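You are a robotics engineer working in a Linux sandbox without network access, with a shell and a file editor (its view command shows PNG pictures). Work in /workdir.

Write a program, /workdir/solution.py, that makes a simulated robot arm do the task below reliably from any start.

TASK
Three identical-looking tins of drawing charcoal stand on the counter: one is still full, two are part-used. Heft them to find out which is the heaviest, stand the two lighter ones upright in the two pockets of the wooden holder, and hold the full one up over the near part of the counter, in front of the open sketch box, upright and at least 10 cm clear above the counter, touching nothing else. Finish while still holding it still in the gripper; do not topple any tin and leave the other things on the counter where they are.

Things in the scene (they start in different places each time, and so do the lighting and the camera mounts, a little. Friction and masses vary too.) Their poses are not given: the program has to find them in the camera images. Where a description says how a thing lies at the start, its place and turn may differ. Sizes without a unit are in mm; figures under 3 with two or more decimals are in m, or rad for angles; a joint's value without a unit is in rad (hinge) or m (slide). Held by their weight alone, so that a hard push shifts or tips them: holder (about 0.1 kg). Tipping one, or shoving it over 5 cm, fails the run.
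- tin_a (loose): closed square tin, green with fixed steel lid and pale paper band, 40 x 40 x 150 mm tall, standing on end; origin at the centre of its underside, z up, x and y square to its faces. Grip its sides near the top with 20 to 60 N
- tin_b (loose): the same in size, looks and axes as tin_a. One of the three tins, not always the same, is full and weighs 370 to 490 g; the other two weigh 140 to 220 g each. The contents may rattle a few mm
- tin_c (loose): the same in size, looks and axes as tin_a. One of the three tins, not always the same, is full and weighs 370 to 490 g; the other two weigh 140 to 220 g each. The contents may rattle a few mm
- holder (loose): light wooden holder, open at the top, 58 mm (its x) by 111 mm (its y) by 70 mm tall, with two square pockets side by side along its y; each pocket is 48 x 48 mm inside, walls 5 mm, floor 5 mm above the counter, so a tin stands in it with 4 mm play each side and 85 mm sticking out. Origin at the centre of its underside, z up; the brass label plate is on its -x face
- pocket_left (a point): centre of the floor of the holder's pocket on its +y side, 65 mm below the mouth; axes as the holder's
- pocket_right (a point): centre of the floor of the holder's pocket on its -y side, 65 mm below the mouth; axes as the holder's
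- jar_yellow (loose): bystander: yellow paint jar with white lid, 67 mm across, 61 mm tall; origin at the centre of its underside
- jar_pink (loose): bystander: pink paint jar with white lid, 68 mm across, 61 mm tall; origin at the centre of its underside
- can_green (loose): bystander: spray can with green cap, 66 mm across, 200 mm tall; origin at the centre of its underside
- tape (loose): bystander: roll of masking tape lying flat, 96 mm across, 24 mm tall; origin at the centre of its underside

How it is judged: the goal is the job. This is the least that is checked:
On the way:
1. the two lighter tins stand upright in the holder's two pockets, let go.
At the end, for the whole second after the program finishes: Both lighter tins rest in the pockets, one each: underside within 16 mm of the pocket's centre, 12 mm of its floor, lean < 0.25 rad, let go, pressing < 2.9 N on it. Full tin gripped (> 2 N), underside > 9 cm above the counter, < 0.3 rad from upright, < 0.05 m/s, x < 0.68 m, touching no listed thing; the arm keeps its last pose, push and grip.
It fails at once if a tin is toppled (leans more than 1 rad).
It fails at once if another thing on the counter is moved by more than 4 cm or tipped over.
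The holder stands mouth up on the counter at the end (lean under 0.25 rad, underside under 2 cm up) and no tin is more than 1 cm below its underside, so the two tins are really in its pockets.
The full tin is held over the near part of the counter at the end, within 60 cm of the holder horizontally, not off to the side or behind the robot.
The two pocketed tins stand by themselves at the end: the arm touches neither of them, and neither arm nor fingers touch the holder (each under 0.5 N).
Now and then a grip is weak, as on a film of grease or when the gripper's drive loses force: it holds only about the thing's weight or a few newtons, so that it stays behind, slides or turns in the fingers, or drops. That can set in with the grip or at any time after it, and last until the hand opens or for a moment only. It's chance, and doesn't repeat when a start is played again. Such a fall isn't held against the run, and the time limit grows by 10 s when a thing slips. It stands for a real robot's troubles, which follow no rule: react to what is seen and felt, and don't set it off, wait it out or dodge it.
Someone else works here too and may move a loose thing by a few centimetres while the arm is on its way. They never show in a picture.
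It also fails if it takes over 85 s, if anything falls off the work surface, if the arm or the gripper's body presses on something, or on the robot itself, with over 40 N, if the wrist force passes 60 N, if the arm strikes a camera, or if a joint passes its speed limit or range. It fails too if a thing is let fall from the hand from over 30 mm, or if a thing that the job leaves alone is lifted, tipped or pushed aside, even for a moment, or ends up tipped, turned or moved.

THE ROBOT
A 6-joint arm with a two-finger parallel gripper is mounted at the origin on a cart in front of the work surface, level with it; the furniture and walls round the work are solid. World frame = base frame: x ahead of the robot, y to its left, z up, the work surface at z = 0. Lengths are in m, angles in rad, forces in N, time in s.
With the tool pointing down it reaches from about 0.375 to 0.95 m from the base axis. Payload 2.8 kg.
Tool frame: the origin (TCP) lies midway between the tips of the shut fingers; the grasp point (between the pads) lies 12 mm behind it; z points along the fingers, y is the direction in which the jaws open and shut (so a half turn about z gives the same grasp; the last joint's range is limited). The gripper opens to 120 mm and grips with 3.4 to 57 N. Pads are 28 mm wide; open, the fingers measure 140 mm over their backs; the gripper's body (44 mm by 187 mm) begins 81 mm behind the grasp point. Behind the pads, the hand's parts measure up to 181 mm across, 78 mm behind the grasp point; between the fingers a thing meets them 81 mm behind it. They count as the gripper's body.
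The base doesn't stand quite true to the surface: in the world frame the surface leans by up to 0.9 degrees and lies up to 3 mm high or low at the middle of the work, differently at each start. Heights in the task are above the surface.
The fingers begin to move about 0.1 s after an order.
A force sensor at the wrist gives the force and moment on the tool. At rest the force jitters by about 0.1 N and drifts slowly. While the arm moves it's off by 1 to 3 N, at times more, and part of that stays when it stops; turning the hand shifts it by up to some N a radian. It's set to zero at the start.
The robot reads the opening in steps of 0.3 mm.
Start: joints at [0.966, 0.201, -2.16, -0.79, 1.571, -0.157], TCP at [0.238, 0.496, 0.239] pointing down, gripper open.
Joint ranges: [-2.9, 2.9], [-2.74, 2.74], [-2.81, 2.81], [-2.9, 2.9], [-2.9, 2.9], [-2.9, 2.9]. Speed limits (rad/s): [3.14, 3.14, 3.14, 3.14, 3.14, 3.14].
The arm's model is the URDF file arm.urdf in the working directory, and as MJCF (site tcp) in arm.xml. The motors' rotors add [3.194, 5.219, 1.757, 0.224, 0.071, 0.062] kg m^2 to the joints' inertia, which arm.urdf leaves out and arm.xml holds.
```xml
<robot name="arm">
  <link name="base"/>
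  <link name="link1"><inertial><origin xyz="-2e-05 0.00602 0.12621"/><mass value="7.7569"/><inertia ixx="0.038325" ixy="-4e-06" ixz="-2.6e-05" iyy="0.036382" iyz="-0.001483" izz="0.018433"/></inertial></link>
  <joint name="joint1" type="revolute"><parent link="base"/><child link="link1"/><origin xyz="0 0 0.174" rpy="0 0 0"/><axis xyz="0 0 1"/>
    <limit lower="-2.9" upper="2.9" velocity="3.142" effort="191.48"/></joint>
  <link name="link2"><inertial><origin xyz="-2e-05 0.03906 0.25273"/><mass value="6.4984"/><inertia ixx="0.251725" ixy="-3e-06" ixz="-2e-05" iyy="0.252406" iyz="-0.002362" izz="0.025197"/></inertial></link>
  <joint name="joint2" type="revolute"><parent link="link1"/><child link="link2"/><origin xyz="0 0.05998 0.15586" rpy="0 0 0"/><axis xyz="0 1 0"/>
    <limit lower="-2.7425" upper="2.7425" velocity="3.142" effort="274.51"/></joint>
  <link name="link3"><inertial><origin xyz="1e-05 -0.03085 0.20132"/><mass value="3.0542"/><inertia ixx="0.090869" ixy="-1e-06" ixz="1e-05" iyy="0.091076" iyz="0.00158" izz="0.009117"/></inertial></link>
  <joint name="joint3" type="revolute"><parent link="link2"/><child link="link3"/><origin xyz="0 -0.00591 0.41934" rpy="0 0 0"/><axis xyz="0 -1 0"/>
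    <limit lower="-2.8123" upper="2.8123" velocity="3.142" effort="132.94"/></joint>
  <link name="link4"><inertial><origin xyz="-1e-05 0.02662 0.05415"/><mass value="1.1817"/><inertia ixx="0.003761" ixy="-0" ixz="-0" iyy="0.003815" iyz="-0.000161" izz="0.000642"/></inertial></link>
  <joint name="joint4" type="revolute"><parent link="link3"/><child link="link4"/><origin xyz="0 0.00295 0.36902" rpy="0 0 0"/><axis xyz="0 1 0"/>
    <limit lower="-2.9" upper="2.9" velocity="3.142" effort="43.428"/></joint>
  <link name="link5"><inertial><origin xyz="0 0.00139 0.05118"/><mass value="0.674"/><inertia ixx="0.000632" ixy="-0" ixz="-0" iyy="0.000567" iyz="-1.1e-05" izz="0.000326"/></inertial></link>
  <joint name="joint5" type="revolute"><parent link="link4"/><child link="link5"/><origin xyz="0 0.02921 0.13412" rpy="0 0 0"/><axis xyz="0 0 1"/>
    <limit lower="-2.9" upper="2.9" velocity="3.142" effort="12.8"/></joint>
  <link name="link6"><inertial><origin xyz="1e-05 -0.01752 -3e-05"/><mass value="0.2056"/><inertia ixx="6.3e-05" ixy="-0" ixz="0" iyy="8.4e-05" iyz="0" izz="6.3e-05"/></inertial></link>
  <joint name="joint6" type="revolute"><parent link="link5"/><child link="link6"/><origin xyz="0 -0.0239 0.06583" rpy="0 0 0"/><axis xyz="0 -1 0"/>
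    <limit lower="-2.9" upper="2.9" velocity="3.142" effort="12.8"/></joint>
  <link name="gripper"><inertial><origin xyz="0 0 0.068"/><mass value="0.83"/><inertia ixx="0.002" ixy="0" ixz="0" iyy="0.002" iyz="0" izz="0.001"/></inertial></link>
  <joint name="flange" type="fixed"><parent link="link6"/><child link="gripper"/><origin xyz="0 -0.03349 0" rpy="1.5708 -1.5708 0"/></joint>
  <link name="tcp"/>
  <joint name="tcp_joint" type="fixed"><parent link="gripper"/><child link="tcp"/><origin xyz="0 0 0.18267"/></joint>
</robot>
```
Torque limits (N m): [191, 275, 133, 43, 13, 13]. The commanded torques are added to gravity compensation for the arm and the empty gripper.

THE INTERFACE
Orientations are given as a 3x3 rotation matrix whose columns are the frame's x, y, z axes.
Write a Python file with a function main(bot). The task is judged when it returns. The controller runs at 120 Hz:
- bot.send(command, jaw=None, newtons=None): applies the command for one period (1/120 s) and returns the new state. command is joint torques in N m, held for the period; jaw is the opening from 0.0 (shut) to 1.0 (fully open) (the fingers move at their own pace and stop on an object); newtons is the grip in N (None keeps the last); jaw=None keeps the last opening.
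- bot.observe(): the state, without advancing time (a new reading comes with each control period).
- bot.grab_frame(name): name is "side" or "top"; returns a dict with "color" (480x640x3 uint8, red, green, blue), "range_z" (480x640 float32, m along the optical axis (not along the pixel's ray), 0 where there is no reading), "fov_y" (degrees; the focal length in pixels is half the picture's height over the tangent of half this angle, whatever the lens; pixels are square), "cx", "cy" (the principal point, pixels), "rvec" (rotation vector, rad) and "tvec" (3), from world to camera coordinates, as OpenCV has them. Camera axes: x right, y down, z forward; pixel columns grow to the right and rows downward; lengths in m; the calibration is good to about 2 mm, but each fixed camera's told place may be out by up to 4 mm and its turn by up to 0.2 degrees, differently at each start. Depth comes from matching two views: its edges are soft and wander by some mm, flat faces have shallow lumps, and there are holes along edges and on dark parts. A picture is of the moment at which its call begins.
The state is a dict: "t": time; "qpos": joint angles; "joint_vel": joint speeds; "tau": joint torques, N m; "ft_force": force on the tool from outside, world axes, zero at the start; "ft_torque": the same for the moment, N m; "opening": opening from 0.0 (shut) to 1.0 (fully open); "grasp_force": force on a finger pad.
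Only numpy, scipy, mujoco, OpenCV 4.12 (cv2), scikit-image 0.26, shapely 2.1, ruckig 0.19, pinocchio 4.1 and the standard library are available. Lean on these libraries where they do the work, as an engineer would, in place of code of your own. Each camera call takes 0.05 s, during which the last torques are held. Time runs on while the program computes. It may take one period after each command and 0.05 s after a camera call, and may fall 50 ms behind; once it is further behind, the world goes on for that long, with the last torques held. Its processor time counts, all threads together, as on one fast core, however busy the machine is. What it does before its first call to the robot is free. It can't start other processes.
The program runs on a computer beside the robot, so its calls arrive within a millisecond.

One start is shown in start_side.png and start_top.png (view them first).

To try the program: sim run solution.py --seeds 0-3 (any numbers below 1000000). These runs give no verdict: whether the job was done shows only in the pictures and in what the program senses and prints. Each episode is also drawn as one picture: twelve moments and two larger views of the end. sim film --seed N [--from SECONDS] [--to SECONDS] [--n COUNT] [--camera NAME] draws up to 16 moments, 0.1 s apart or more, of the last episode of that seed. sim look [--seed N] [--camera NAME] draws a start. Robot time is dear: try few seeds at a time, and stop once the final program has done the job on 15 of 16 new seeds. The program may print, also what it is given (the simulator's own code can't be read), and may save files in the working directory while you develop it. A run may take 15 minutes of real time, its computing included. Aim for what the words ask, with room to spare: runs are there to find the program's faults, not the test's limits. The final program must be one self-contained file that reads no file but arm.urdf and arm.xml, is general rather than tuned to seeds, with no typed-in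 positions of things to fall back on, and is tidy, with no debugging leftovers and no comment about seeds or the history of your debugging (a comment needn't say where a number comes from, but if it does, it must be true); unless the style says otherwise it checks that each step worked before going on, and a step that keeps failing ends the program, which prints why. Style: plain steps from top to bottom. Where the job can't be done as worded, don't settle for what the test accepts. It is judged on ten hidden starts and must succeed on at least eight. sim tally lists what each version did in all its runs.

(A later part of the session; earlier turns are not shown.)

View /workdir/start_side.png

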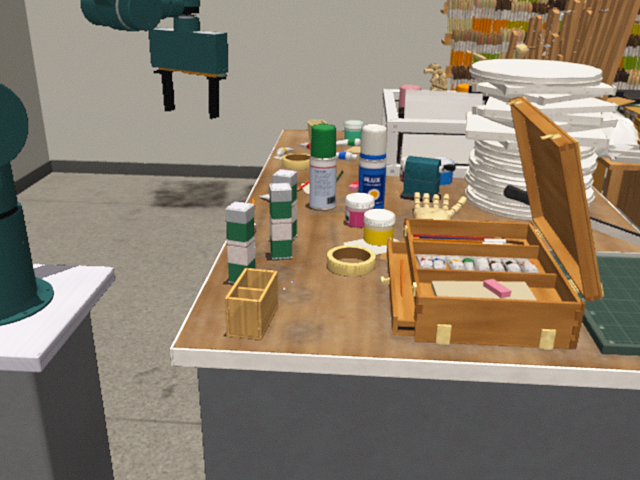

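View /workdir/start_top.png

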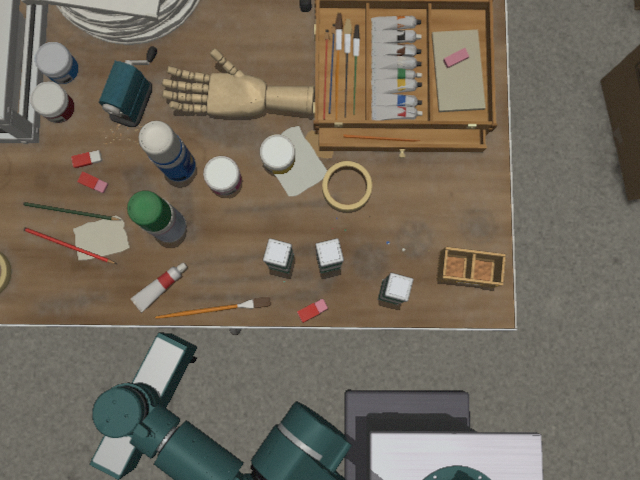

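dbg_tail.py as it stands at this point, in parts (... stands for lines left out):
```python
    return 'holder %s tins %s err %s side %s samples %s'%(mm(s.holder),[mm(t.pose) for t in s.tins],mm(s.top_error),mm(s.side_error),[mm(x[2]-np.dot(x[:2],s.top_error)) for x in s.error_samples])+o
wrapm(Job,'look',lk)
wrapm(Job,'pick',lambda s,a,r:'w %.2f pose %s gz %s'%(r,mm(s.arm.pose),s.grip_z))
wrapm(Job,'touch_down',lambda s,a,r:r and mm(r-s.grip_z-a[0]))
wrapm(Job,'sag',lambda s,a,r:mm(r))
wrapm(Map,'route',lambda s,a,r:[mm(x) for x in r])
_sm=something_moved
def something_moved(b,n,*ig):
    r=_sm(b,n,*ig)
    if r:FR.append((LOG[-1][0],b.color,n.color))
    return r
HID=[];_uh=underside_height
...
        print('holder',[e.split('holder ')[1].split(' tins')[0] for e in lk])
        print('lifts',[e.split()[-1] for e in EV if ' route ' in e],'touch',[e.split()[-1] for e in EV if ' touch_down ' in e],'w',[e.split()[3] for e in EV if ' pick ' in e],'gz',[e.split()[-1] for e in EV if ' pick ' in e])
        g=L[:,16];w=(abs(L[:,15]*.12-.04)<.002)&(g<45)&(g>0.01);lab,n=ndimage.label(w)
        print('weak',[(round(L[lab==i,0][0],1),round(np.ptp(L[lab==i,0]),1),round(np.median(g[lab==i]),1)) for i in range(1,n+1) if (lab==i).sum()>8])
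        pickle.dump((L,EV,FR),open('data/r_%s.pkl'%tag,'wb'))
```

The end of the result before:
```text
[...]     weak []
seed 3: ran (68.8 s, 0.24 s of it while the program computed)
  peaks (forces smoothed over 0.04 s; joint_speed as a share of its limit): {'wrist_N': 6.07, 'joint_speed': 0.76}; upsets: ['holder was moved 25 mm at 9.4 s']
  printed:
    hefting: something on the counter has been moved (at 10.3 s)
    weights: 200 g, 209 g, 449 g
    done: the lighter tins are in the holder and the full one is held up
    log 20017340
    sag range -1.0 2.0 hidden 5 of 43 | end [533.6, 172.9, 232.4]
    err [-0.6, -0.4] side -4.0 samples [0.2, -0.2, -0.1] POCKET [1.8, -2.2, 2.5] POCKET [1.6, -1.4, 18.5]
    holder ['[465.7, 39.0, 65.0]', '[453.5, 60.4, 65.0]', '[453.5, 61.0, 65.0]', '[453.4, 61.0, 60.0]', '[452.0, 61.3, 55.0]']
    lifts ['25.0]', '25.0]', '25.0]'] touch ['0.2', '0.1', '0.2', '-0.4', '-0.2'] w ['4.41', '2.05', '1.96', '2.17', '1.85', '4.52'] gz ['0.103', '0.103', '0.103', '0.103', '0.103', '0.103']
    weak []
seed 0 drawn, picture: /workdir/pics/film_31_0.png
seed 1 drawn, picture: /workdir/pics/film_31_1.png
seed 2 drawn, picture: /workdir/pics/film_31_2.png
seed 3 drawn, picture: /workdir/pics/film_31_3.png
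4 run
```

View /workdir/pics/film_31_1.png

```bash
cd /workdir; python3 show.py 20012156 | grep -v sag;  python3 show.py 20012156 22 45 >/dev/null; cp l0.png l1.png; python3 show.py 20031825 38 60 | cut -c1-150
python3 -c "
import pickle,cv2,numpy as np
ims=[]
for t in ('20031825','20012156','20062398','20017340'):
    FR=pickle.load(open('data/r_%s.pkl'%t,'rb'))[2];f=FR[-1];ims.append(np.vstack([cv2.resize(f[1][180:330,400:550,::-1],None,fx=3,fy=3),cv2.resize(f[2][190:340,210:360,::-1],None,fx=3,fy=3)]))
cv2.imwrite('m.png',np.hstack(ims))"
```

View /workdir/l1.png

View /workdir/l0.png

View /workdir/m.png

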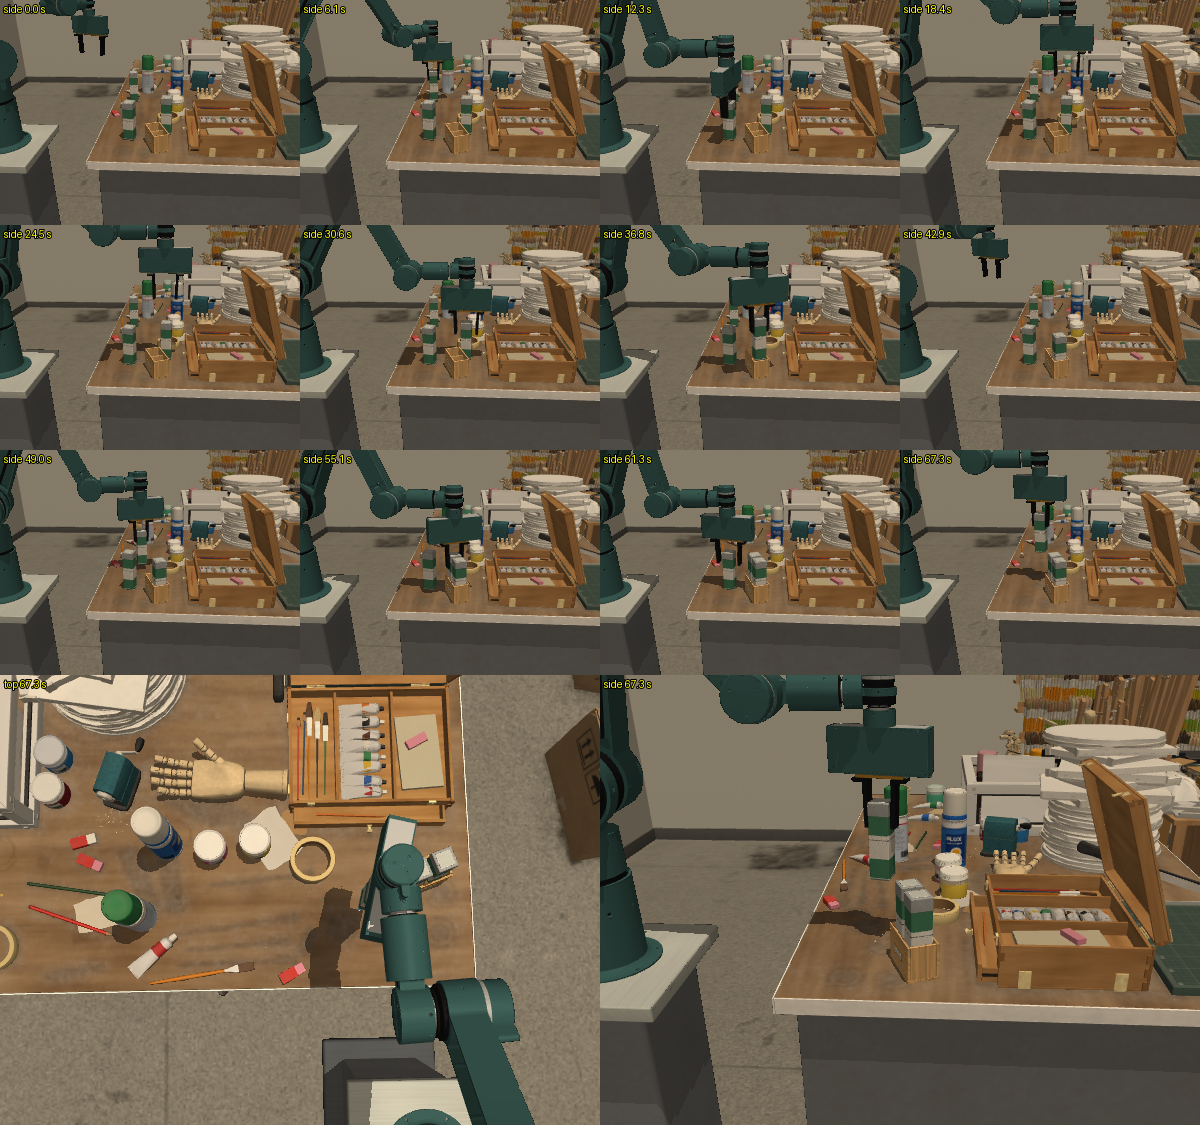

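```text
1.12 look holder [572.0, 2.4, 359.1] tins [[605.0, 115.9, -74.8], [465.7, 60.5, -229.7], [436.7, 460.5, 155.0]] err [0.0, 0.0] side 0.0 samples []
5.79 pick w 2.06 pose [436.7, 460.5, 117.0, 155.0] gz 0.103
6.97 touch_down 0.3
13.90 pick w 4.53 pose [465.7, 60.5, 117.0, -1800.5] gz 0.103
15.12 touch_down 0.0
21.63 pick w 1.65 pose [605.0, 115.9, 117.0, -3216.4] gz 0.103
22.81 touch_down 0.2
27.39 look holder [573.2, -0.6, 359.1] tins [[605.0, 112.9, -81.5], [467.8, 60.0, -237.7], [437.6, 457.8, 147.0]] err [-1.2, 2.9] side 0.0 samples [0.2, -0.0, 0.1]
32.37 pick w 1.76 pose [605.0, 112.9, 117.0, -81.5] gz 0.103
32.37 route [[536.1, 98.2], [0.0, 25.0], 25.0]
39.20 touch_down 0.5
42.54 look holder [573.0, -0.6, 349.1] tins [[583.2, -26.1, 376.6], [467.7, 60.2, -229.7], [437.6, 457.7, 147.0]] err [-1.2, 2.9] side 0.0 samples [0.2, -0.0, 0.1] POCKET [0.8, -0.9, 27.5]
47.21 pick w 2.23 pose [437.6, 457.7, 117.0, 147.0] gz 0.103
47.21 route [[536.9, 98.5], [0.0, 0.0], 25.0]
55.10 touch_down 0.6
58.37 look holder [570.7, 0.7, 334.1] tins [[583.2, -26.0, 368.6], [468.0, 60.1, -229.7], [564.7, 23.5, 376.6]] err [-1.2, 2.9] side 0.0 samples [0.2, -0.0, 0.1] POCKET [3.1, -2.8, 34.5] POCKET [1.9, -3.0, 42.5]
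63.28 pick w 4.43 pose [468.0, 60.1, 117.0, -229.7] gz 0.103
63.28 route [[510.0, 119.0], [0.0, 0.0], 25.0]
40.40 look holder [531.3, -40.0, -389.1] tins [[579.8, 289.8, -558.2], [491.8, 345.1, -343.3], [522.0, -65.0, -407.5]] err [0.9, 0.1] side -1.0 sample
44.35 look holder [531.4, -39.6, -394.1] tins [[579.6, 289.7, -555.8], [491.8, 345.3, -344.6], [522.1, -64.9, -393.9]] err [0.9, 0.1] side -1.0 sample
49.13 pick w 1.76 pose [579.6, 289.7, 117.0, -555.8] gz 0.103
49.13 route [[467.7, 15.5], [0.0, 25.0], 25.0]
49.19 sag 1.0
49.44 sag 1.0
49.69 sag 1.0
49.94 sag 1.0
50.19 sag 1.0
50.44 sag 1.0
50.69 sag 1.0
50.94 sag 1.0
51.19 sag 1.0
51.44 sag -0.0
51.69 sag 1.0
51.94 sag 1.0
52.19 sag 1.0
52.44 sag 1.0
52.69 sag 1.0
52.94 sag 2.0
53.19 sag 2.0
53.44 sag 2.0
53.66 sag 2.0
54.88 sag 1.0
56.91 touch_down 0.2
```

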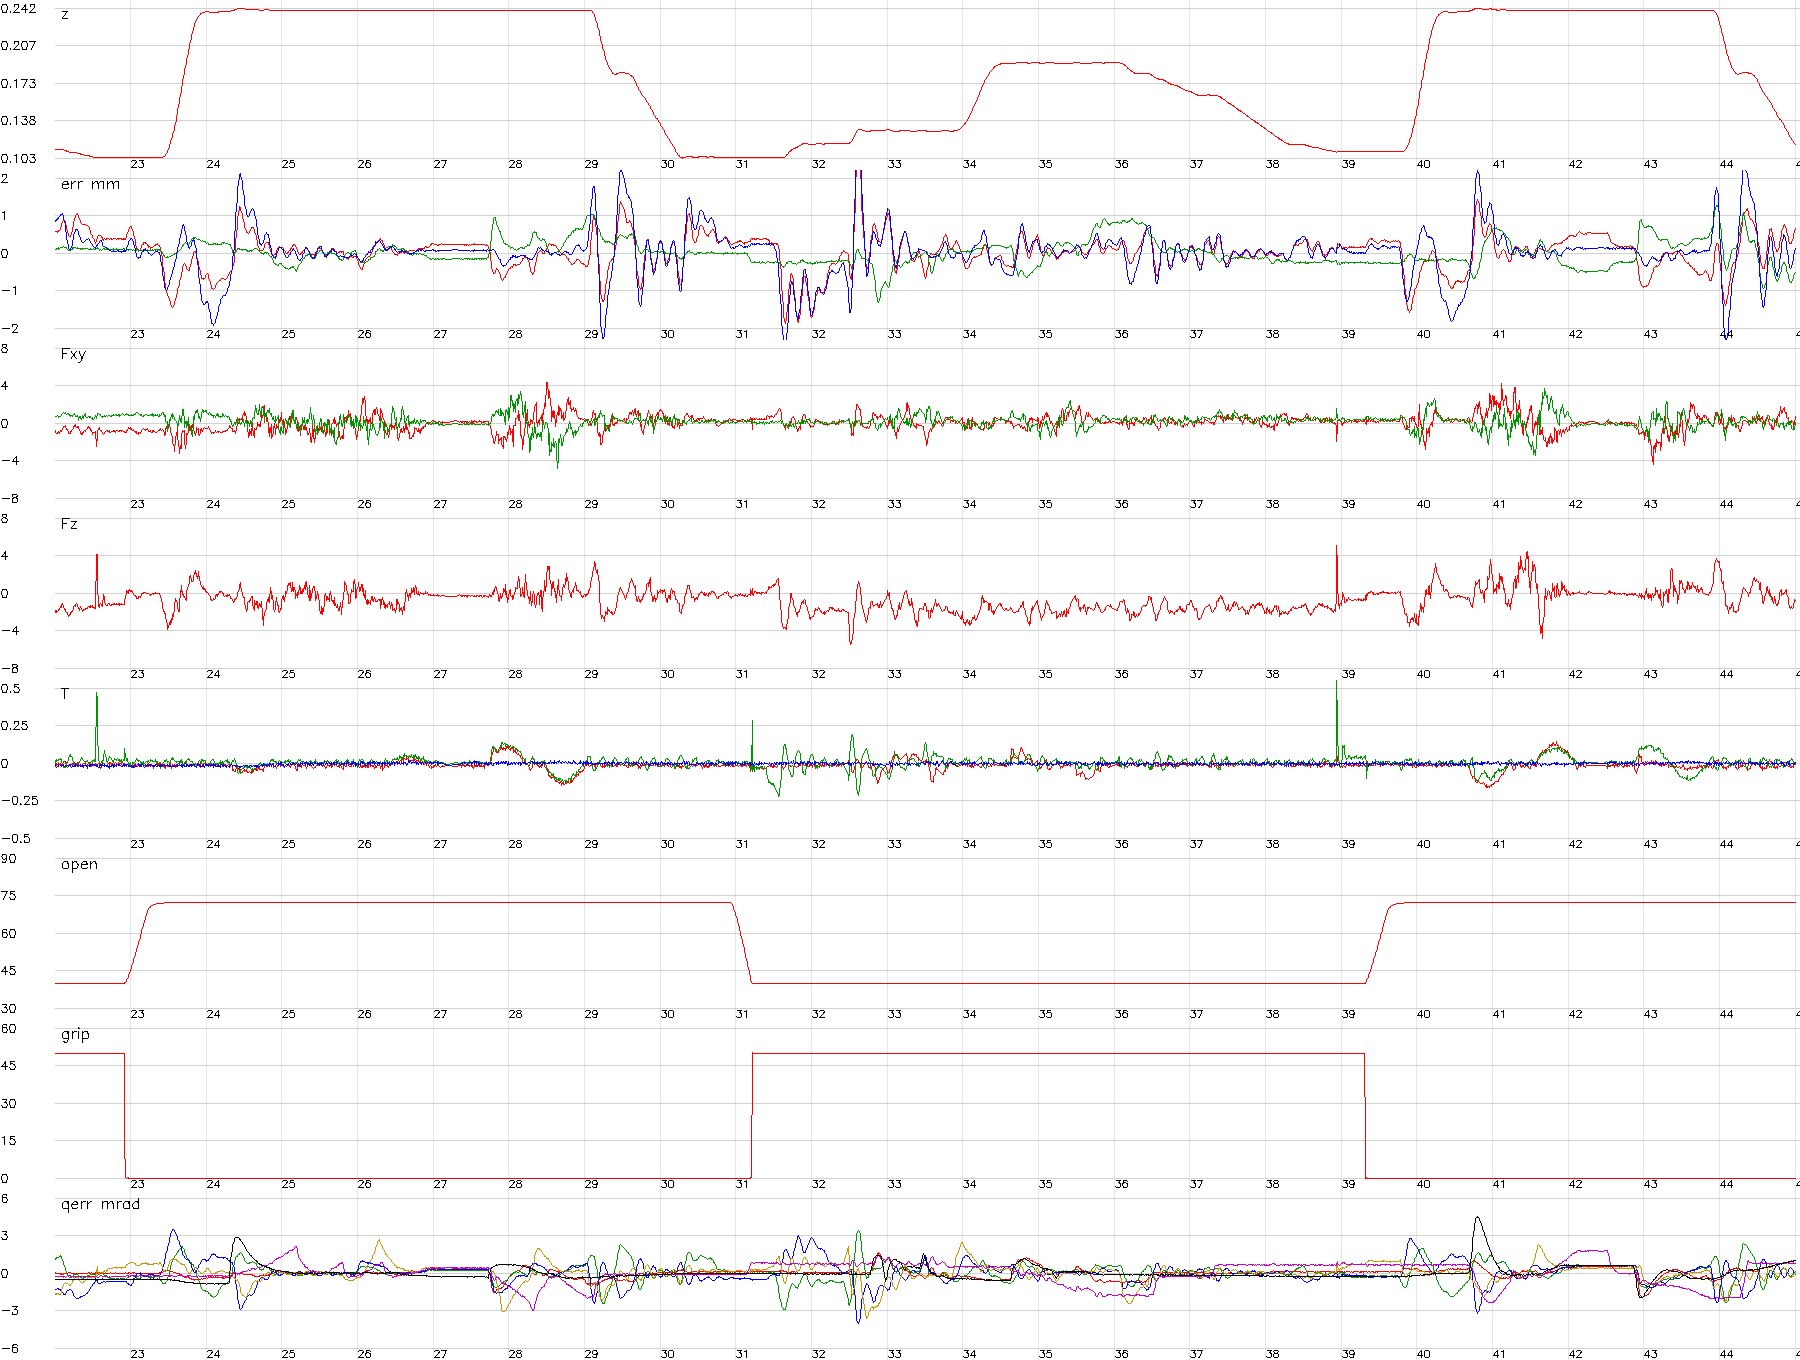

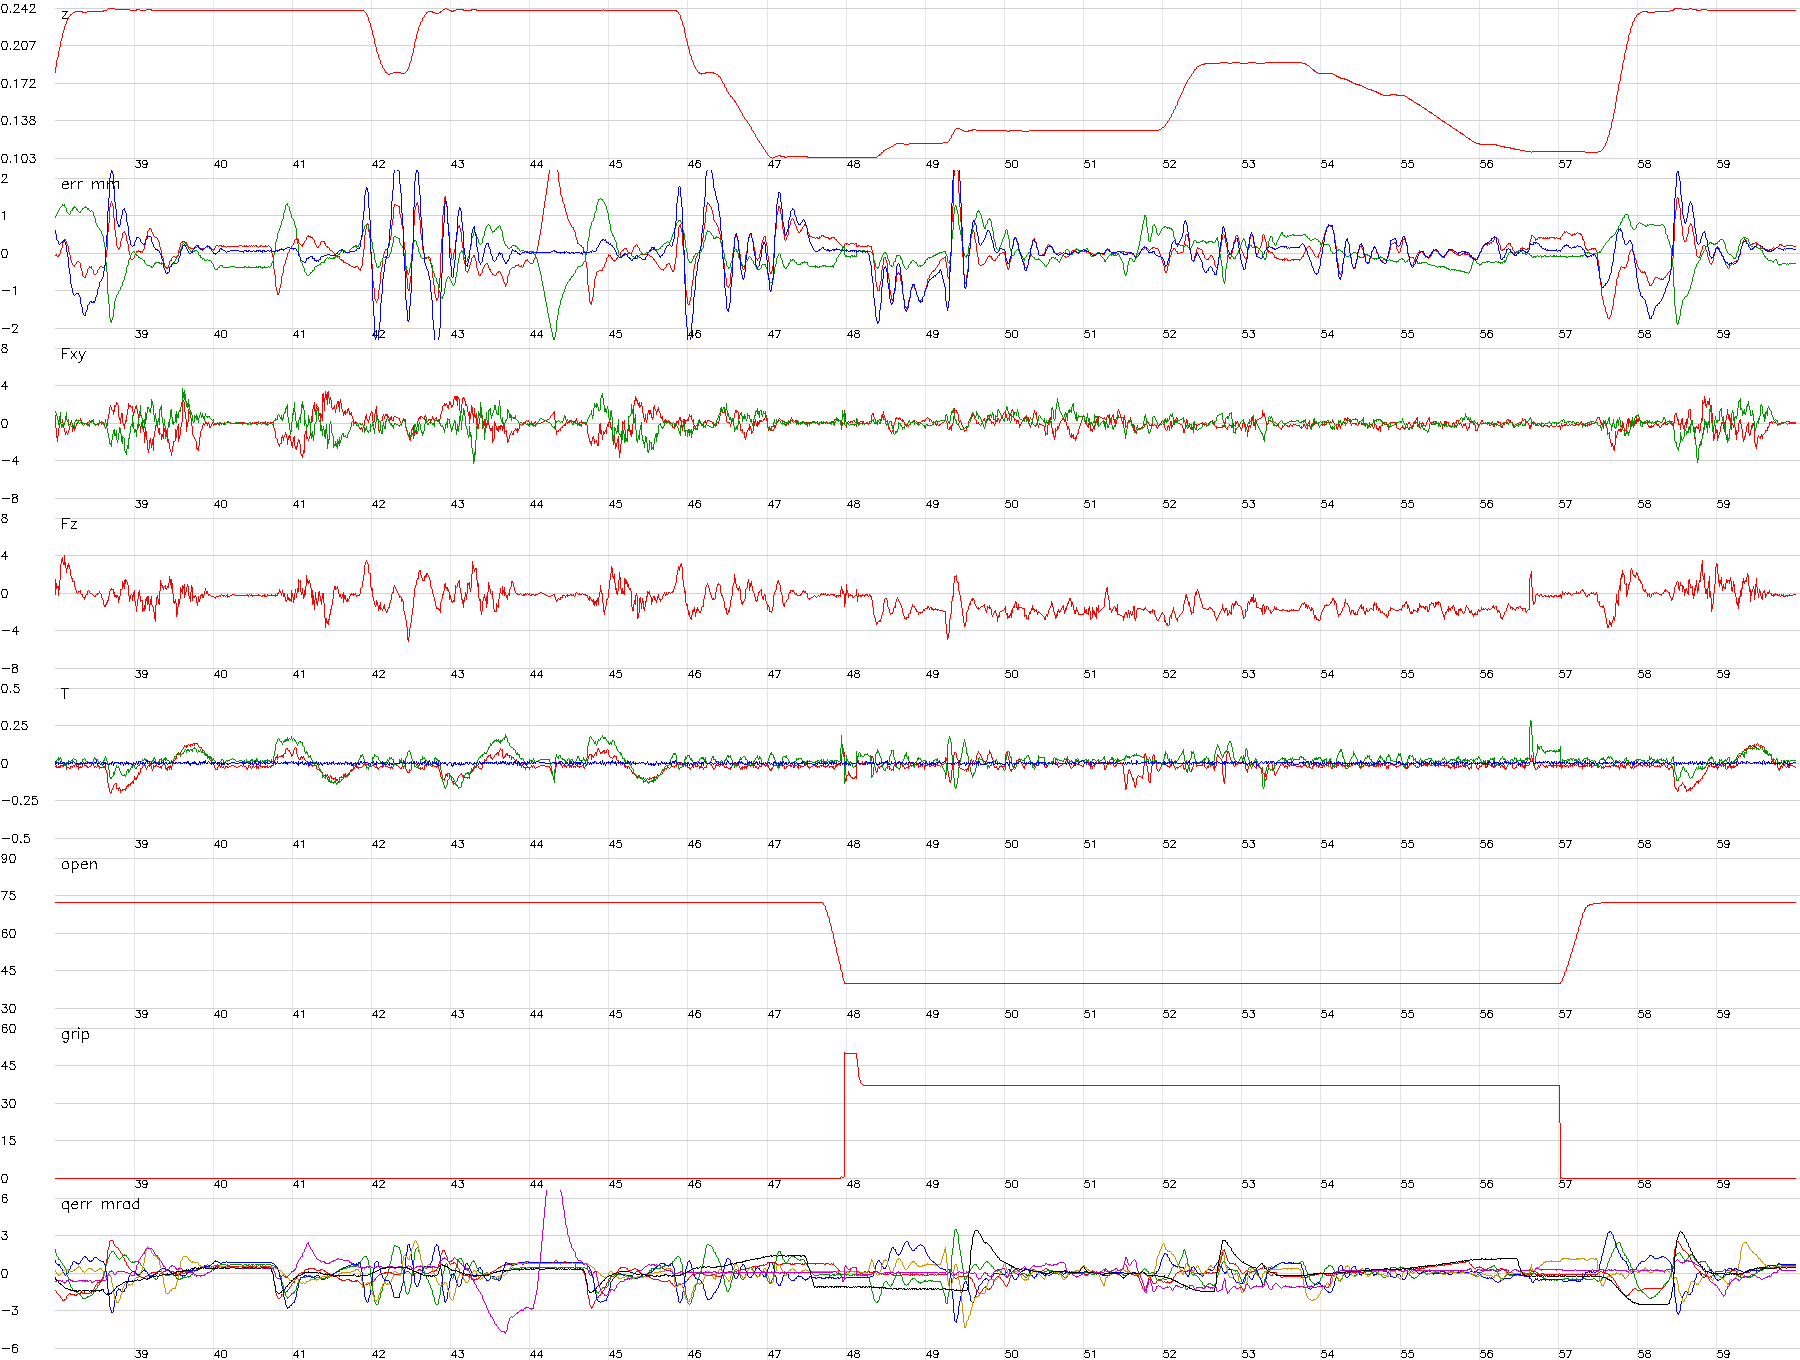

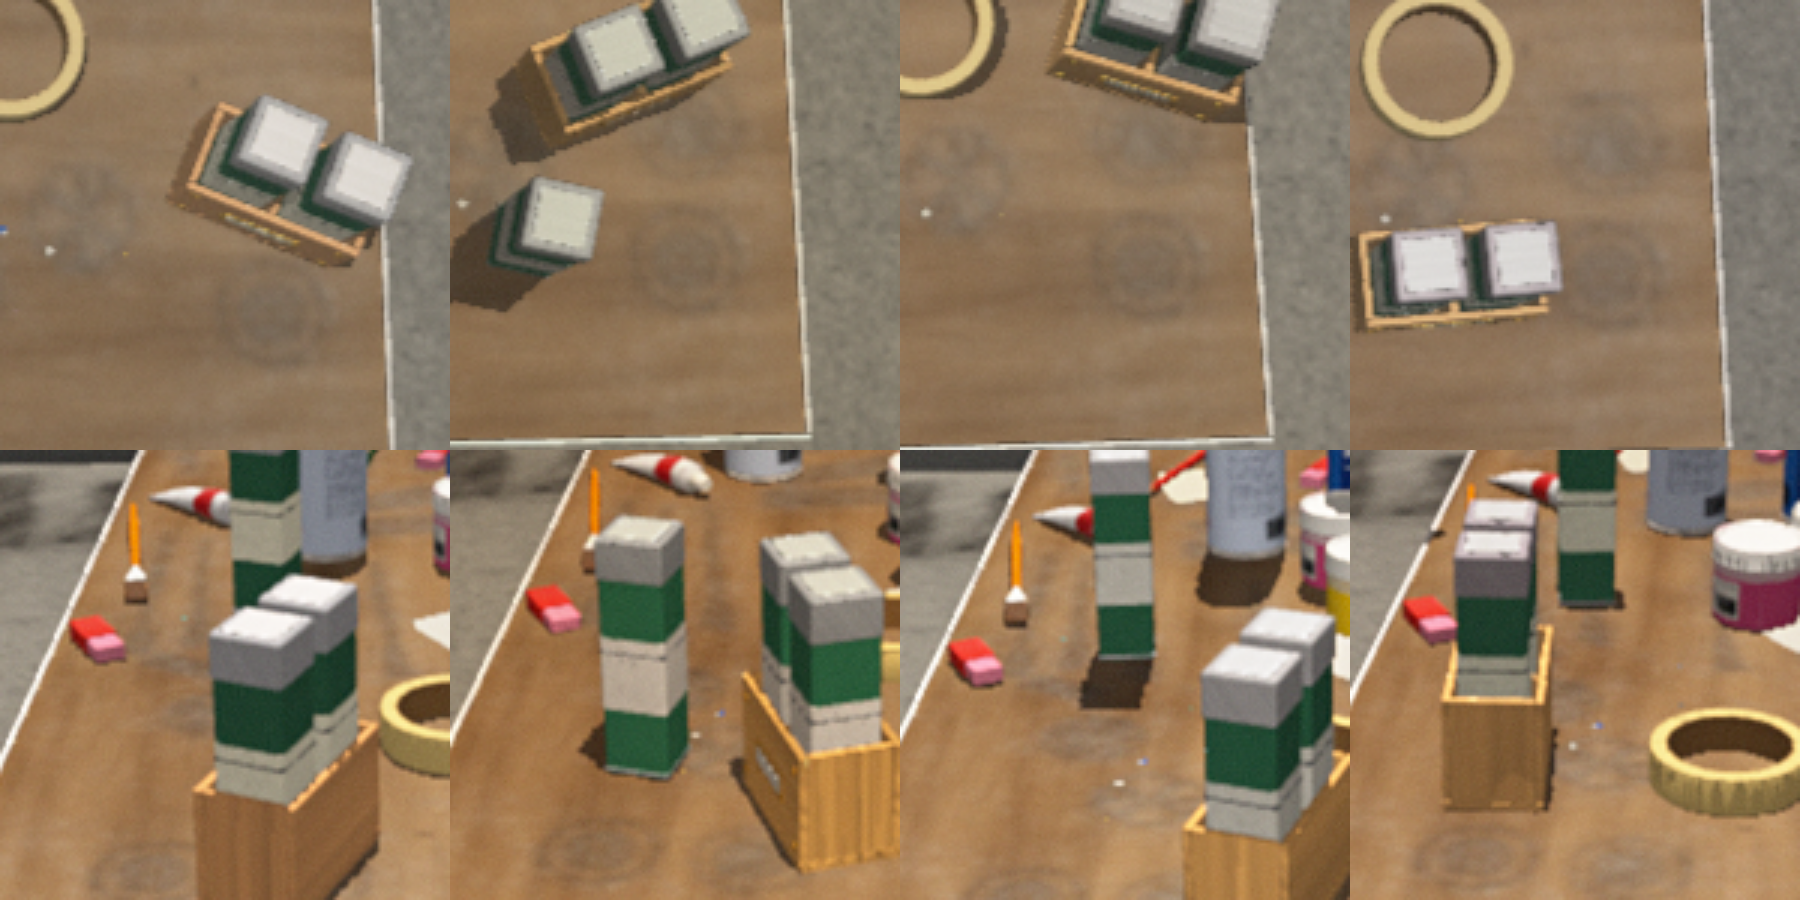

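```bash
cd /workdir; python3 - <<'E'
s=open('/workdir/solution.py').read()
def rep(a,b,n=1):
    global s
    assert s.count(a)==n,(a,s.count(a));s=s.replace(a,b)
rep('''LIGHTEST, FULL_FROM, HEAVIEST = 1.0, 2.9, 5.6  # N, with room for the sensor's error''',
'''LIGHTEST, HEAVIEST, CLEAR_LEAD = 0.8, 5.6, 0.9  # N, with room for the sensor's error''')
rep("TRAVEL_Z = CAN_H + 0.04","TRAVEL_Z = CAN_H + 0.03")
rep("if fingers > 0.008:","if fingers > 0.003:")
rep("deque(maxlen=30)","deque(maxlen=24)")
# arm
a=s.index('    def nearest_yaw');b=s.index('    def step(')
s=s[:a]+'''    def last_joint_at(self, xy, yaw):
        """About where the last joint will be with the hand at xy and yaw."""
        swing = np.arctan2(xy[1], xy[0]) - np.arctan2(self.pose[1], self.pose[0])
        return self.q[5] + swing - (yaw - self.pose[3])

    def nearest_yaw(self, xy, yaw):
        """Of the half turns of yaw, the nearest one that keeps the last joint in range at xy."""
        yaws = yaw + np.pi * np.arange(-3, 4)
        yaws = yaws[np.abs(self.last_joint_at(xy, yaws)) < 2.6]
        return yaws[np.argmin(np.abs(yaws - self.pose[3]))]

'''+s[b:]
rep('''        length = max(np.linalg.norm(span[:3]) + 2 * np.linalg.norm(bend), abs(span[3]) * speed / 1.3, 1e-4)
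''','''        twist = abs(self.last_joint_at(goal, goal[3]) - self.q[5])
        length = max(np.linalg.norm(span[:3]) + 2 * np.linalg.norm(bend), twist * speed / self.TWIST_RATE)
        if length < 1e-4:
            return True
''')
rep("    BRAKING = 2.0  # m/s^2\n","    BRAKING = 2.0  # m/s^2\n    TWIST_RATE = 1.9  # rad/s of the last joint\n")
rep('''        for self.jaw in np.linspace(self.opening(), width, 36):
            self.step(self.q)
        self.wait(0.25)
''','''        """Bring the jaws to a width gently, so that they centre a tin without knocking it."""
        for jaw in np.linspace(self.opening(), width, 30):
            self.jaw = jaw
            self.step(self.q)
        self.wait(0.12)
''')
rep('''    def lower(self, z,''','''    def travel(self, xy, yaw):
        """Take the empty hand up, and over everything to xy."""
        self.move_z(TRAVEL_Z, 0.5, 3.0)
        self.move(np.r_[xy, TRAVEL_Z, yaw], 0.7, 2.5)

    def lower(self, z,''')
a=s.index('class Job:')
s=s[:a]+'''class Job:
    """What is known of the scene, and the steps that act on it."""

    def __init__(self, bot, model):
        self.rot, self.origin = find_counter(View(bot.grab_frame("top"), np.eye(3), np.zeros(3)))
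        self.arm = Arm(bot, model, self.rot, self.origin)
        self.lookout = self.arm.pose[:2]  # at its start the arm hides nothing

        self.tins, self.holder, self.top, self.side = [], None, None, None  # as of the last look
        self.handled = []  # where tins have been gripped since then

        self.top_error = np.zeros(2)  # where the top camera sees things, less where they are
        self.error_samples = []  # a direction and top_error along it
        self.side_error = None  # the same for heights in the side camera

        self.held, self.map, self.grip_z, self.tare = None, None, None, None  # set by pick()
        self.slid, self.next_picture = 0.0, 0.0

    # Looking

    def view(self, camera):
        error = np.r_[self.top_error, 0] if camera == "top" else np.zeros(3)
        return View(self.arm.picture(camera), self.rot, self.origin + self.rot @ error)

    def look(self):
        """Take the empty hand out of the way and find the tins and the holder."""
        arm = self.arm
        last_joint = arm.last_joint_at(self.lookout, arm.pose[3])
        arm.travel(self.lookout, arm.pose[3] + last_joint - np.clip(last_joint, -2.0, 2.0))
        for _ in range(TRIES):
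            arm.wait(0.15)
            self.side, self.top = self.view("side"), self.view("top")
            poses, self.holder = find_tins(self.top), find_holder(self.top)
            if len(poses) == 3 and self.holder is not None:
                break
        else:
            raise Failure("the holder is not to be seen" if len(poses) == 3
                          else f"{len(poses)} upright tins are to be seen, not 3")
        self.tins = self.tins or [Tin(pose) for pose in poses]
        gaps = distance(np.array([tin.pose for tin in self.tins])[:, None], np.array(poses))
        for tin, k in zip(self.tins, optimize.linear_sum_assignment(gaps ** 2)[1]):
            tin.pose = poses[k]
        self.handled = []
        self.calibrate()

    def calibrate(self):
        """The jaws leave a tin centred on the TCP, which shows the top camera's error along them.
        Tins that stand on the counter show the side camera's error in height."""
        for tin in self.tins:
            hand, tin.released_at = tin.released_at, None
            if hand is not None and distance(tin.pose, hand) < 0.012:
                jaws = turn(hand[3])[:, 0]
                self.error_samples.append((*jaws, jaws @ (tin.pose[:2] - hand[:2] + self.top_error)))
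        if self.error_samples:
            jaws, seen = np.hsplit(np.array(self.error_samples), [2])
            error = np.linalg.solve(jaws.T @ jaws + 0.02 * np.eye(2), jaws.T @ seen[:, 0])
            for pose in [tin.pose for tin in self.tins] + [self.holder]:
                pose[:2] -= error - self.top_error
            self.top_error = error
            self.top = self.view("top")
        if self.side_error is None:
            heights = [underside_height(self.side, tin.pose[:2], 0.0) for tin in self.tins]
            self.side_error = np.median([h for h in heights if h is not None] or [0.0])

    def calibrated_along(self, yaw):
        """How well the top camera's error is measured in a direction: 1 for each grip along it."""
        yaws = [np.arctan2(y, x) for x, y, _ in self.error_samples]
        yaws += [tin.released_at[3] for tin in self.tins if tin.released_at is not None]
        return np.sum(np.cos(yaw - np.array(yaws)) ** 2)

    def in_pocket(self, pocket):
        """The tin that stands in a pocket, if any."""
        return next((tin for tin in self.tins if distance(tin.pose, pocket) < 0.016), None)

    def glance(self):
        """From the side: check that the scene is as at the last look, and see how far a held tin has slid."""
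        hand = self.arm.measured_pose()
        hand_end = hand[:3] - [0, 0, self.grip_z if self.held else 0]
        side = self.view("side")
        if self.held:
            seen = underside_height(side, hand[:2], hand_end[2] + self.side_error)
            if seen is not None:
                self.slid = hand_end[2] + self.side_error - seen
        if something_moved(self.side, side, hand_end, self.handled):
            raise Setback("something on the counter has been moved")

    # Handling a tin

    def holding(self):
        return abs(self.arm.opening() - TIN_W) < 0.003

    def grip_is_firm(self):
        return self.holding() and self.arm.state["grasp_force"] > 0.9 * GRIP_N

    def check_hold(self):
        """Raise a Setback unless the tin sits in the hand as it was gripped and the scene is unchanged."""
        if not self.grip_is_firm():
            raise Setback("the grip has weakened" if self.holding() else "the tin has left the fingers")
        if np.linalg.norm(self.arm.force() - self.tare) > self.held.weight + 8:
            raise Setback("the tin has run into something")
        if self.arm.state["t"] >= self.next_picture or not self.arm.dq.any():
            self.next_picture = self.arm.state["t"] + 0.16
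            self.glance()
            if abs(self.slid) > 0.007:
                raise Setback(f"the tin has slid {self.slid * 1000:.0f} mm in the fingers")

    def choose_grip(self, tin):
        """Prefer a deep grip and a small turn, but a new direction while the calibration lacks one."""
        lacking = min(map(self.calibrated_along, np.linspace(0, np.pi, 12))) < 0.3
        turn_from = self.arm.pose[3] if tin.weight is None else self.holder[2]
        return min(self.map.grips(tin.pose),
                   key=lambda grip: 3 * lacking * self.calibrated_along(grip[0]) + (grip[1] != GRIP_DEEP)
                   + 0.3 * abs(np.sin(grip[0] - turn_from)))

    def pick(self, tin):
        """Grip a tin, lift it just clear of the counter and return the weight felt."""
        arm = self.arm
        self.map = Map(self.top, tin.pose, self.holder)
        yaw, self.grip_z = self.choose_grip(tin)
        arm.wait(0.05)
        arm.travel(tin.pose[:2], arm.nearest_yaw(tin.pose, yaw))
        arm.move_z(TIN_H + 0.025, 0.3, 2.5)
        self.glance()
        if arm.lower(self.grip_z, 0.14, arm.force(24)[2] + 8, 1.2):
            raise Setback("the hand came down on something")
        self.glance()
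        self.tare = arm.resting_force()

        self.held, self.slid = tin, 0.0
        self.handled.append(tin.pose.copy())
        for _ in range(TRIES):
            arm.set_jaws(TIN_W - 0.008)
            arm.jaw = 0.0
            arm.wait(0.2)
            if not self.holding():
                raise Setback(f"the jaws shut to {arm.opening() * 1000:.0f} mm, not on a tin")
            if self.grip_is_firm():
                break
            print(f"the grip is weak, gripping again (at {arm.state['t']:.1f} s)")
            arm.set_jaws(JAW_OPEN)

        if not arm.move_z(self.grip_z + HEFT_LIFT, 0.05, 0.4, stop=lambda: not self.grip_is_firm()):
            raise Setback("the grip has weakened")
        weight = self.tare[2] - arm.resting_force()[2]
        if not LIGHTEST < weight < HEAVIEST or abs(weight - (tin.weight or weight)) > 1.1:
            raise Setback(f"the tin hangs with {weight:.1f} N, which is not its weight")
        return weight

    def carry(self, xy, lift, yaw=None, bend=(0, 0)):
        """Move the held tin to where its underside is lift up; stop as soon as check_hold objects."""
        trouble = []

        def watch():
            try:
                self.check_hold()
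            except Setback as setback:
                trouble.append(setback)
            return bool(trouble)

        goal = np.r_[xy, lift + self.grip_z, self.arm.pose[3] if yaw is None else yaw]
        if not self.arm.move(goal, 0.18, 0.8, bend, watch):
            raise trouble[0]

    def carry_to(self, goals, yaw=None):
        """Take the held tin to one of the goals, round the other things and as low as they allow."""
        goal, bend, lift = self.map.route(self.arm.pose[:2], goals)
        self.carry(self.arm.pose[:2], lift)
        self.carry(goal, lift, None if yaw is None else self.arm.nearest_yaw(goal, yaw), bend)

    def touch_down(self, floor):
        """Lower the held tin until it stands; return how much too early it landed, None if it didn't."""
        arm, standing = self.arm, floor + self.grip_z
        lowest_hang = TIN_H - self.grip_z  # how far a tin can slide before it leaves the fingers
        for above, speed, push in ((lowest_hang + 0.005, 0.2, 5), (0.005, 0.07, 3), (-0.006, 0.02, 1)):
            if arm.pose[2] > standing + above + 0.002:
                if arm.lower(standing + above, speed, self.tare[2] + push, 0.3 + 4 * speed):
                    return arm.pose[2] - standing
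        return None

    def let_go(self):
        self.arm.set_jaws(JAW_OPEN)
        self.held.pose = np.r_[self.arm.pose[:2], self.held.pose[2]]
        self.held = None
        self.arm.move_z(TRAVEL_Z, 0.5, 3.0)

    def recover(self):
        """Stand whatever is still in the hand on bare counter, and look again."""
        arm = self.arm
        if self.held:
            here = arm.pose[:2]
            clear = self.map.room[cell_of(here)] > 0.03 or distance(self.held.pose, here) < 0.005
            if self.holding() and not clear:
                spot, bend, lift = self.map.route(here, [self.map.free_spot(here, 0.06)])
                arm.move_z(max(arm.pose[2], lift + self.grip_z + max(self.slid, 0)), 0.18)
                arm.move(np.r_[spot, arm.pose[2:]], 0.18, 0.8, bend)
            if self.holding():
                self.touch_down(0.0)
            self.let_go()
        self.look()

    def attempt(self, name, step, tin):
        for _ in range(TRIES):
            try:
                return step(tin)
            except Setback as setback:
                print(f"{name}: {setback} (at {self.arm.state['t']:.1f} s)")
                self.recover()
        raise Failure(f"{name} went wrong {TRIES} times")

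    # The steps

    def heft(self, tin):
        """Weigh a tin. The weight counts only if the tin lands at the height at which it was lifted."""
        tin.weight = None
        weight = self.pick(tin)
        early = self.touch_down(0.0)
        if early is None or abs(early) > 0.005:
            raise Setback("the tin slid in the fingers while it was weighed")
        tin.weight, tin.released_at = weight, self.arm.measured_pose()
        self.let_go()

    def stand_in_holder(self, tin):
        """Stand a tin in a free pocket, the right one first, with the jaws across the holder."""
        arm, pockets = self.arm, pockets_of(self.holder)
        if tin in map(self.in_pocket, pockets):
            return
        pocket = next(pocket for pocket in pockets if not self.in_pocket(pocket))
        beside = [pocket[:2] + turn(pocket[2]) @ [x, 0] for x in (-0.08, 0.08)]
        beside.append(self.holder[:2] + turn(pocket[2]) @ [0, HOLDER_Y / 2 + 0.05])

        self.pick(tin)
        self.carry_to(beside, pocket[2])
        self.carry(arm.pose[:2], max(HOLDER_H + 0.02, arm.pose[2] - self.grip_z))

        # From here on the pocket is the nearest safe place for a slipping tin.
        arm.move(np.r_[pocket[:2], arm.pose[2:]], 0.2, 0.9)
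        self.glance()
        rim = self.grip_z + HOLDER_H
        if arm.lower(rim + 0.006, 0.08, self.tare[2] + 4) or arm.lower(rim - 0.010, 0.035, self.tare[2] + 2.5):
            raise Setback("the tin came down on the holder's rim")
        self.glance()
        if self.slid < -0.007:
            raise Setback("the tin stays on the holder's rim")
        self.touch_down(WALL)
        self.let_go()

        self.look()
        if tin not in map(self.in_pocket, pockets_of(self.holder)):
            raise Setback("the tin is not in a pocket")

    def hold_up(self, tin):
        """Hold a tin up over bare counter in front of the sketch box."""
        front = find_sketch_box(self.top)
        self.pick(tin)
        self.carry_to([self.map.free_spot(front - [0.2, 0], 0.075)])
        self.carry(self.arm.pose[:2], SHOW_LIFT)
        self.arm.wait(0.3)
        self.check_hold()


def main(bot):
    cv2.setNumThreads(1)
    model = mujoco.MjModel.from_xml_path("arm.xml")
    model.opt.gravity[:] = 0  # the robot adds gravity compensation itself
    try:
        # 1. Find the tins and the holder.
        job = Job(bot, model)
        job.look()

        # 2. Heft each tin; heft the two heaviest again if they come out close.
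        for tin in sorted(job.tins, key=lambda tin: distance(tin.pose, job.holder)):
            job.attempt("hefting", job.heft, tin)
        job.look()
        light, middle, full = sorted(job.tins, key=lambda tin: tin.weight)
        if full.weight - middle.weight < CLEAR_LEAD:
            for tin in (middle, full):
                job.attempt("hefting", job.heft, tin)
            job.look()
            light, middle, full = sorted(job.tins, key=lambda tin: tin.weight)
        print("weights:", ", ".join(f"{tin.weight / 9.81 * 1000:.0f} g" for tin in (light, middle, full)))
        if full.weight - middle.weight < CLEAR_LEAD:
            raise Failure("no tin is clearly the heaviest")

        # 3. Stand the lighter two in the holder.
        for tin in sorted((light, middle), key=lambda tin: distance(tin.pose, job.holder)):
            job.attempt("standing a tin in the holder", job.stand_in_holder, tin)

        # 4. Hold up the full one.
        job.attempt("holding up the full tin", job.hold_up, full)
        print("done: the lighter tins are in the holder and the full one is held up")
    except Failure as failure:
        print("gave up:", failure)
'''
open('/workdir/solution.py','w').write(s)
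d=open('dbg_tail.py').read()
d=d.replace("r and mm(r-s.grip_z-a[0])","r and mm(r)").replace("wrapm(Job,'sag',lambda s,a,r:mm(r))","wrapm(Job,'glance',lambda s,a,r:mm(s.slid))").replace("' sag '","' glance '")
d=d.replace("FR.append((LOG[-1][0],b.color,n.color))","MV.append((LOG[-1][0],b.__dict__,n.__dict__,ig))").replace("FR=[]","FR=[];MV=[];MT=[]")
d=d.replace("(L,EV,FR)","(L,EV,FR,MV)").replace("(round(L[lab==i,0][0],1),round(np.ptp(L[lab==i,0]),1),round(np.median(g[lab==i]),1))","np.round([L[lab==i,0][0],np.ptp(L[lab==i,0]),np.median(g[lab==i])],1).tolist()").replace(">8])",">4],'match',MT)")
open('dbg_tail.py','w').write(d)
E
sed -i 's/L,EV,FR=/L,EV,FR,MV=/' show.py
cat > rd.sh <<'E'
cat solution.py dbg_tail.py $2 | sed 's/^    if match < /    MT.append(round(match,2))\n&/' > dbg.py; sim run dbg.py --seeds $1 | grep -v drawn
E
sh rd.sh 0,4-6
```

```text
seed 0: ran (57.62 s, 0.23 s of it while the program computed)
  peaks (forces smoothed over 0.04 s; joint_speed as a share of its limit): {'wrist_N': 7.65, 'joint_speed': 0.67}
  printed:
    weights: 150 g, 190 g, 450 g
    standing a tin in the holder: something on the counter has been moved (at 21.4 s)
    done: the lighter tins are in the holder and the full one is held up
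    log 20531474
    sag range -1.0 2.0 hidden 0 of 72 | end [503.8, 98.2, 232.4]
    err [1.0, -0.0] side -1.0 samples [-0.0, -0.1, 0.1] POCKET [0.3, -1.7, -5.4] POCKET [0.6, -3.4, 8.1]
    holder ['[532.7, -40.3, -389.1]', '[531.6, -40.3, -389.1]', '[531.7, -40.3, -389.1]', '[531.0, -40.3, -389.1]', '[532.4, -39.0, -394.1]']
    lifts ['25.0]', '25.0]', '25.0]'] touch ['-0.1', '0.1', '0.0', '-0.2', '0.3'] w ['1.86', '1.47', '4.42', '1.96', '1.75', '4.42'] gz ['0.103', '0.103', '0.103', '0.103', '0.103', '0.103']
    weak [] match [0.83, 0.77, 0.85, 0.65, 0.42]
seed 4: ran (69.87 s, 0.32 s of it while the program computed)
  peaks (forces smoothed over 0.04 s; joint_speed as a share of its limit): {'wrist_N': 7.14, 'joint_speed': 0.62}
  printed:
    the grip is weak, gripping again (at 10.0 s)
    weights: 165 g, 215 g, 411 g
    the grip is weak, gripping again (at 36.5 s)
    standing a tin in the holder: the grip has weakened (at 38.4 s)
    standing a tin in the holder: something on the counter has been moved (at 45.9 s)
    done: the lighter tins are in the holder and the full one is held up
    log 20579232
    sag range 0.0 2.0 hidden 2 of 69 | end [560.3, 203.1, 231.9]
    err [-2.6, 0.4] side 6.0 samples [0.3, -0.1, -0.3] POCKET [0.5, -1.7, 4.5] POCKET [-0.0, -1.7, -3.5]
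    holder ['[495.3, 85.7, -339.1]', '[497.9, 85.3, -339.1]', '[497.7, 85.4, -354.1]', '[497.0, 84.7, -364.1]', '[497.0, 85.0, -354.1]', '[497.4, 86.7, -349.1]']
    lifts ['25.0]', '25.0]', '25.0]', '25.0]', '25.0]'] touch ['0.3', '-0.1', '0.2', '0.4', '-0.6', '0.2', '0.1'] w ['1.62', '2.11', '4.03', '1.80', '1.70', '1.60', '1.78', '4.17'] gz ['0.103', '0.103', '0.103', '0.103', '0.103', '0.103', '0.103', '0.103']
    weak [[10.0, 0.1, 18.9], [36.4, 0.2, 32.9], [38.3, 1.1, 24.7]] match [0.76, 0.8, 0.59, 0.57, 0.6, 0.44]
seed 5: ran (87.33 s, 0.52 s of it while the program computed)
  peaks (forces smoothed over 0.04 s; joint_speed as a share of its limit): {'wrist_N': 7.58, 'joint_speed': 0.75}
  printed:
    weights: 178 g, 180 g, 470 g
    standing a tin in the holder: the grip has weakened (at 25.2 s)
    standing a tin in the holder: something on the counter has been moved (at 45.6 s)
    holding up the full tin: something on the counter has been moved (at 67.5 s)
    holding up the full tin: something on the counter has been moved (at 76.3 s)
    done: the lighter tins are in the holder and the full one is held up
    log 20678174
    sag range -2.0 1.0 hidden 0 of 92 | end [485.7, 95.4, 232.3]
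    err [-1.1, 0.1] side 2.0 samples [-0.2, 0.3, -0.2] POCKET [1.9, -2.2, -9.5] POCKET [2.3, -0.6, -1.5]
    holder ['[562.7, -16.6, -174.5]', '[564.1, -17.1, -174.5]', '[564.0, -17.0, -174.5]', '[563.3, -17.0, -184.5]', '[564.0, -16.6, -179.5]', '[563.0, -15.6, -169.5]', '[563.4, -15.3, -169.5]', '[562.7, -16.0, -169.5]']
    lifts ['25.0]', '25.0]', '25.0]', '25.0]', '25.0]', '25.0]', '25.0]'] touch ['0.1', '0.1', '0.2', '3.4', '0.1', '0.1', '0.1', '0.1', '0.1'] w ['1.75', '1.77', '4.61', '1.80', '1.92', '1.72', '1.53', '4.48', '4.61', '4.40'] gz ['0.103', '0.103', '0.103', '0.103', '0.103', '0.103', '0.103', '0.103', '0.103', '0.103']
    weak [[25.1, 0.1, 14.7]] match [0.86, 0.87, 0.85, 0.65, 0.66, 0.43, 0.44, 0.43]
seed 6: ran (74.61 s, 0.43 s of it while the program computed)
  peaks (forces smoothed over 0.04 s; joint_speed as a share of its limit): {'wrist_N': 8.02, 'joint_speed': 0.62}
  printed:
    the grip is weak, gripping again (at 10.3 s)
    weights: 163 g, 228 g, 466 g
    holding up the full tin: something on the counter has been moved (at 48.8 s)
    holding up the full tin: the grip has weakened (at 54.1 s)
    holding up the full tin: the grip has weakened (at 61.1 s)
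    holding up the full tin: something on the counter has been moved (at 70.2 s)
    gave up: holding up the full tin went wrong 4 times
    log 20603315
    sag range -1.0 2.0 hidden 0 of 70 | end [234.2, 491.6, 230.1]
    err [0.4, -0.8] side 1.0 samples [0.1, 0.0, -0.1] POCKET [2.1, -2.3, 3.7] POCKET [2.0, -0.4, -12.3]
    holder ['[557.7, -10.3, -99.5]', '[557.2, -9.5, -99.5]', '[557.0, -9.7, -110.0]', '[557.0, -8.0, -94.5]', '[557.0, -9.3, -94.5]', '[557.4, -8.3, -89.5]', '[556.7, -9.3, -104.5]', '[557.0, -9.3, -94.5]']
    lifts ['25.0]', '25.0]', '25.0]', '25.0]'] touch ['0.1', '-0.2', '0.2', '-0.2', '-0.3', '0.2', '3.4', '0.2'] w ['1.60', '4.58', '2.23', '1.74', '2.21', '4.57', '4.57'] gz ['0.103', '0.103', '0.103', '0.103', '0.103', '0.103', '0.103']
    weak [[10.3, 0.1, 27.7], [54.1, 0.4, 44.1]] match [0.87, 0.83, 0.61, 0.42, 0.43, 0.44, 0.41, 0.43]
4 run
```

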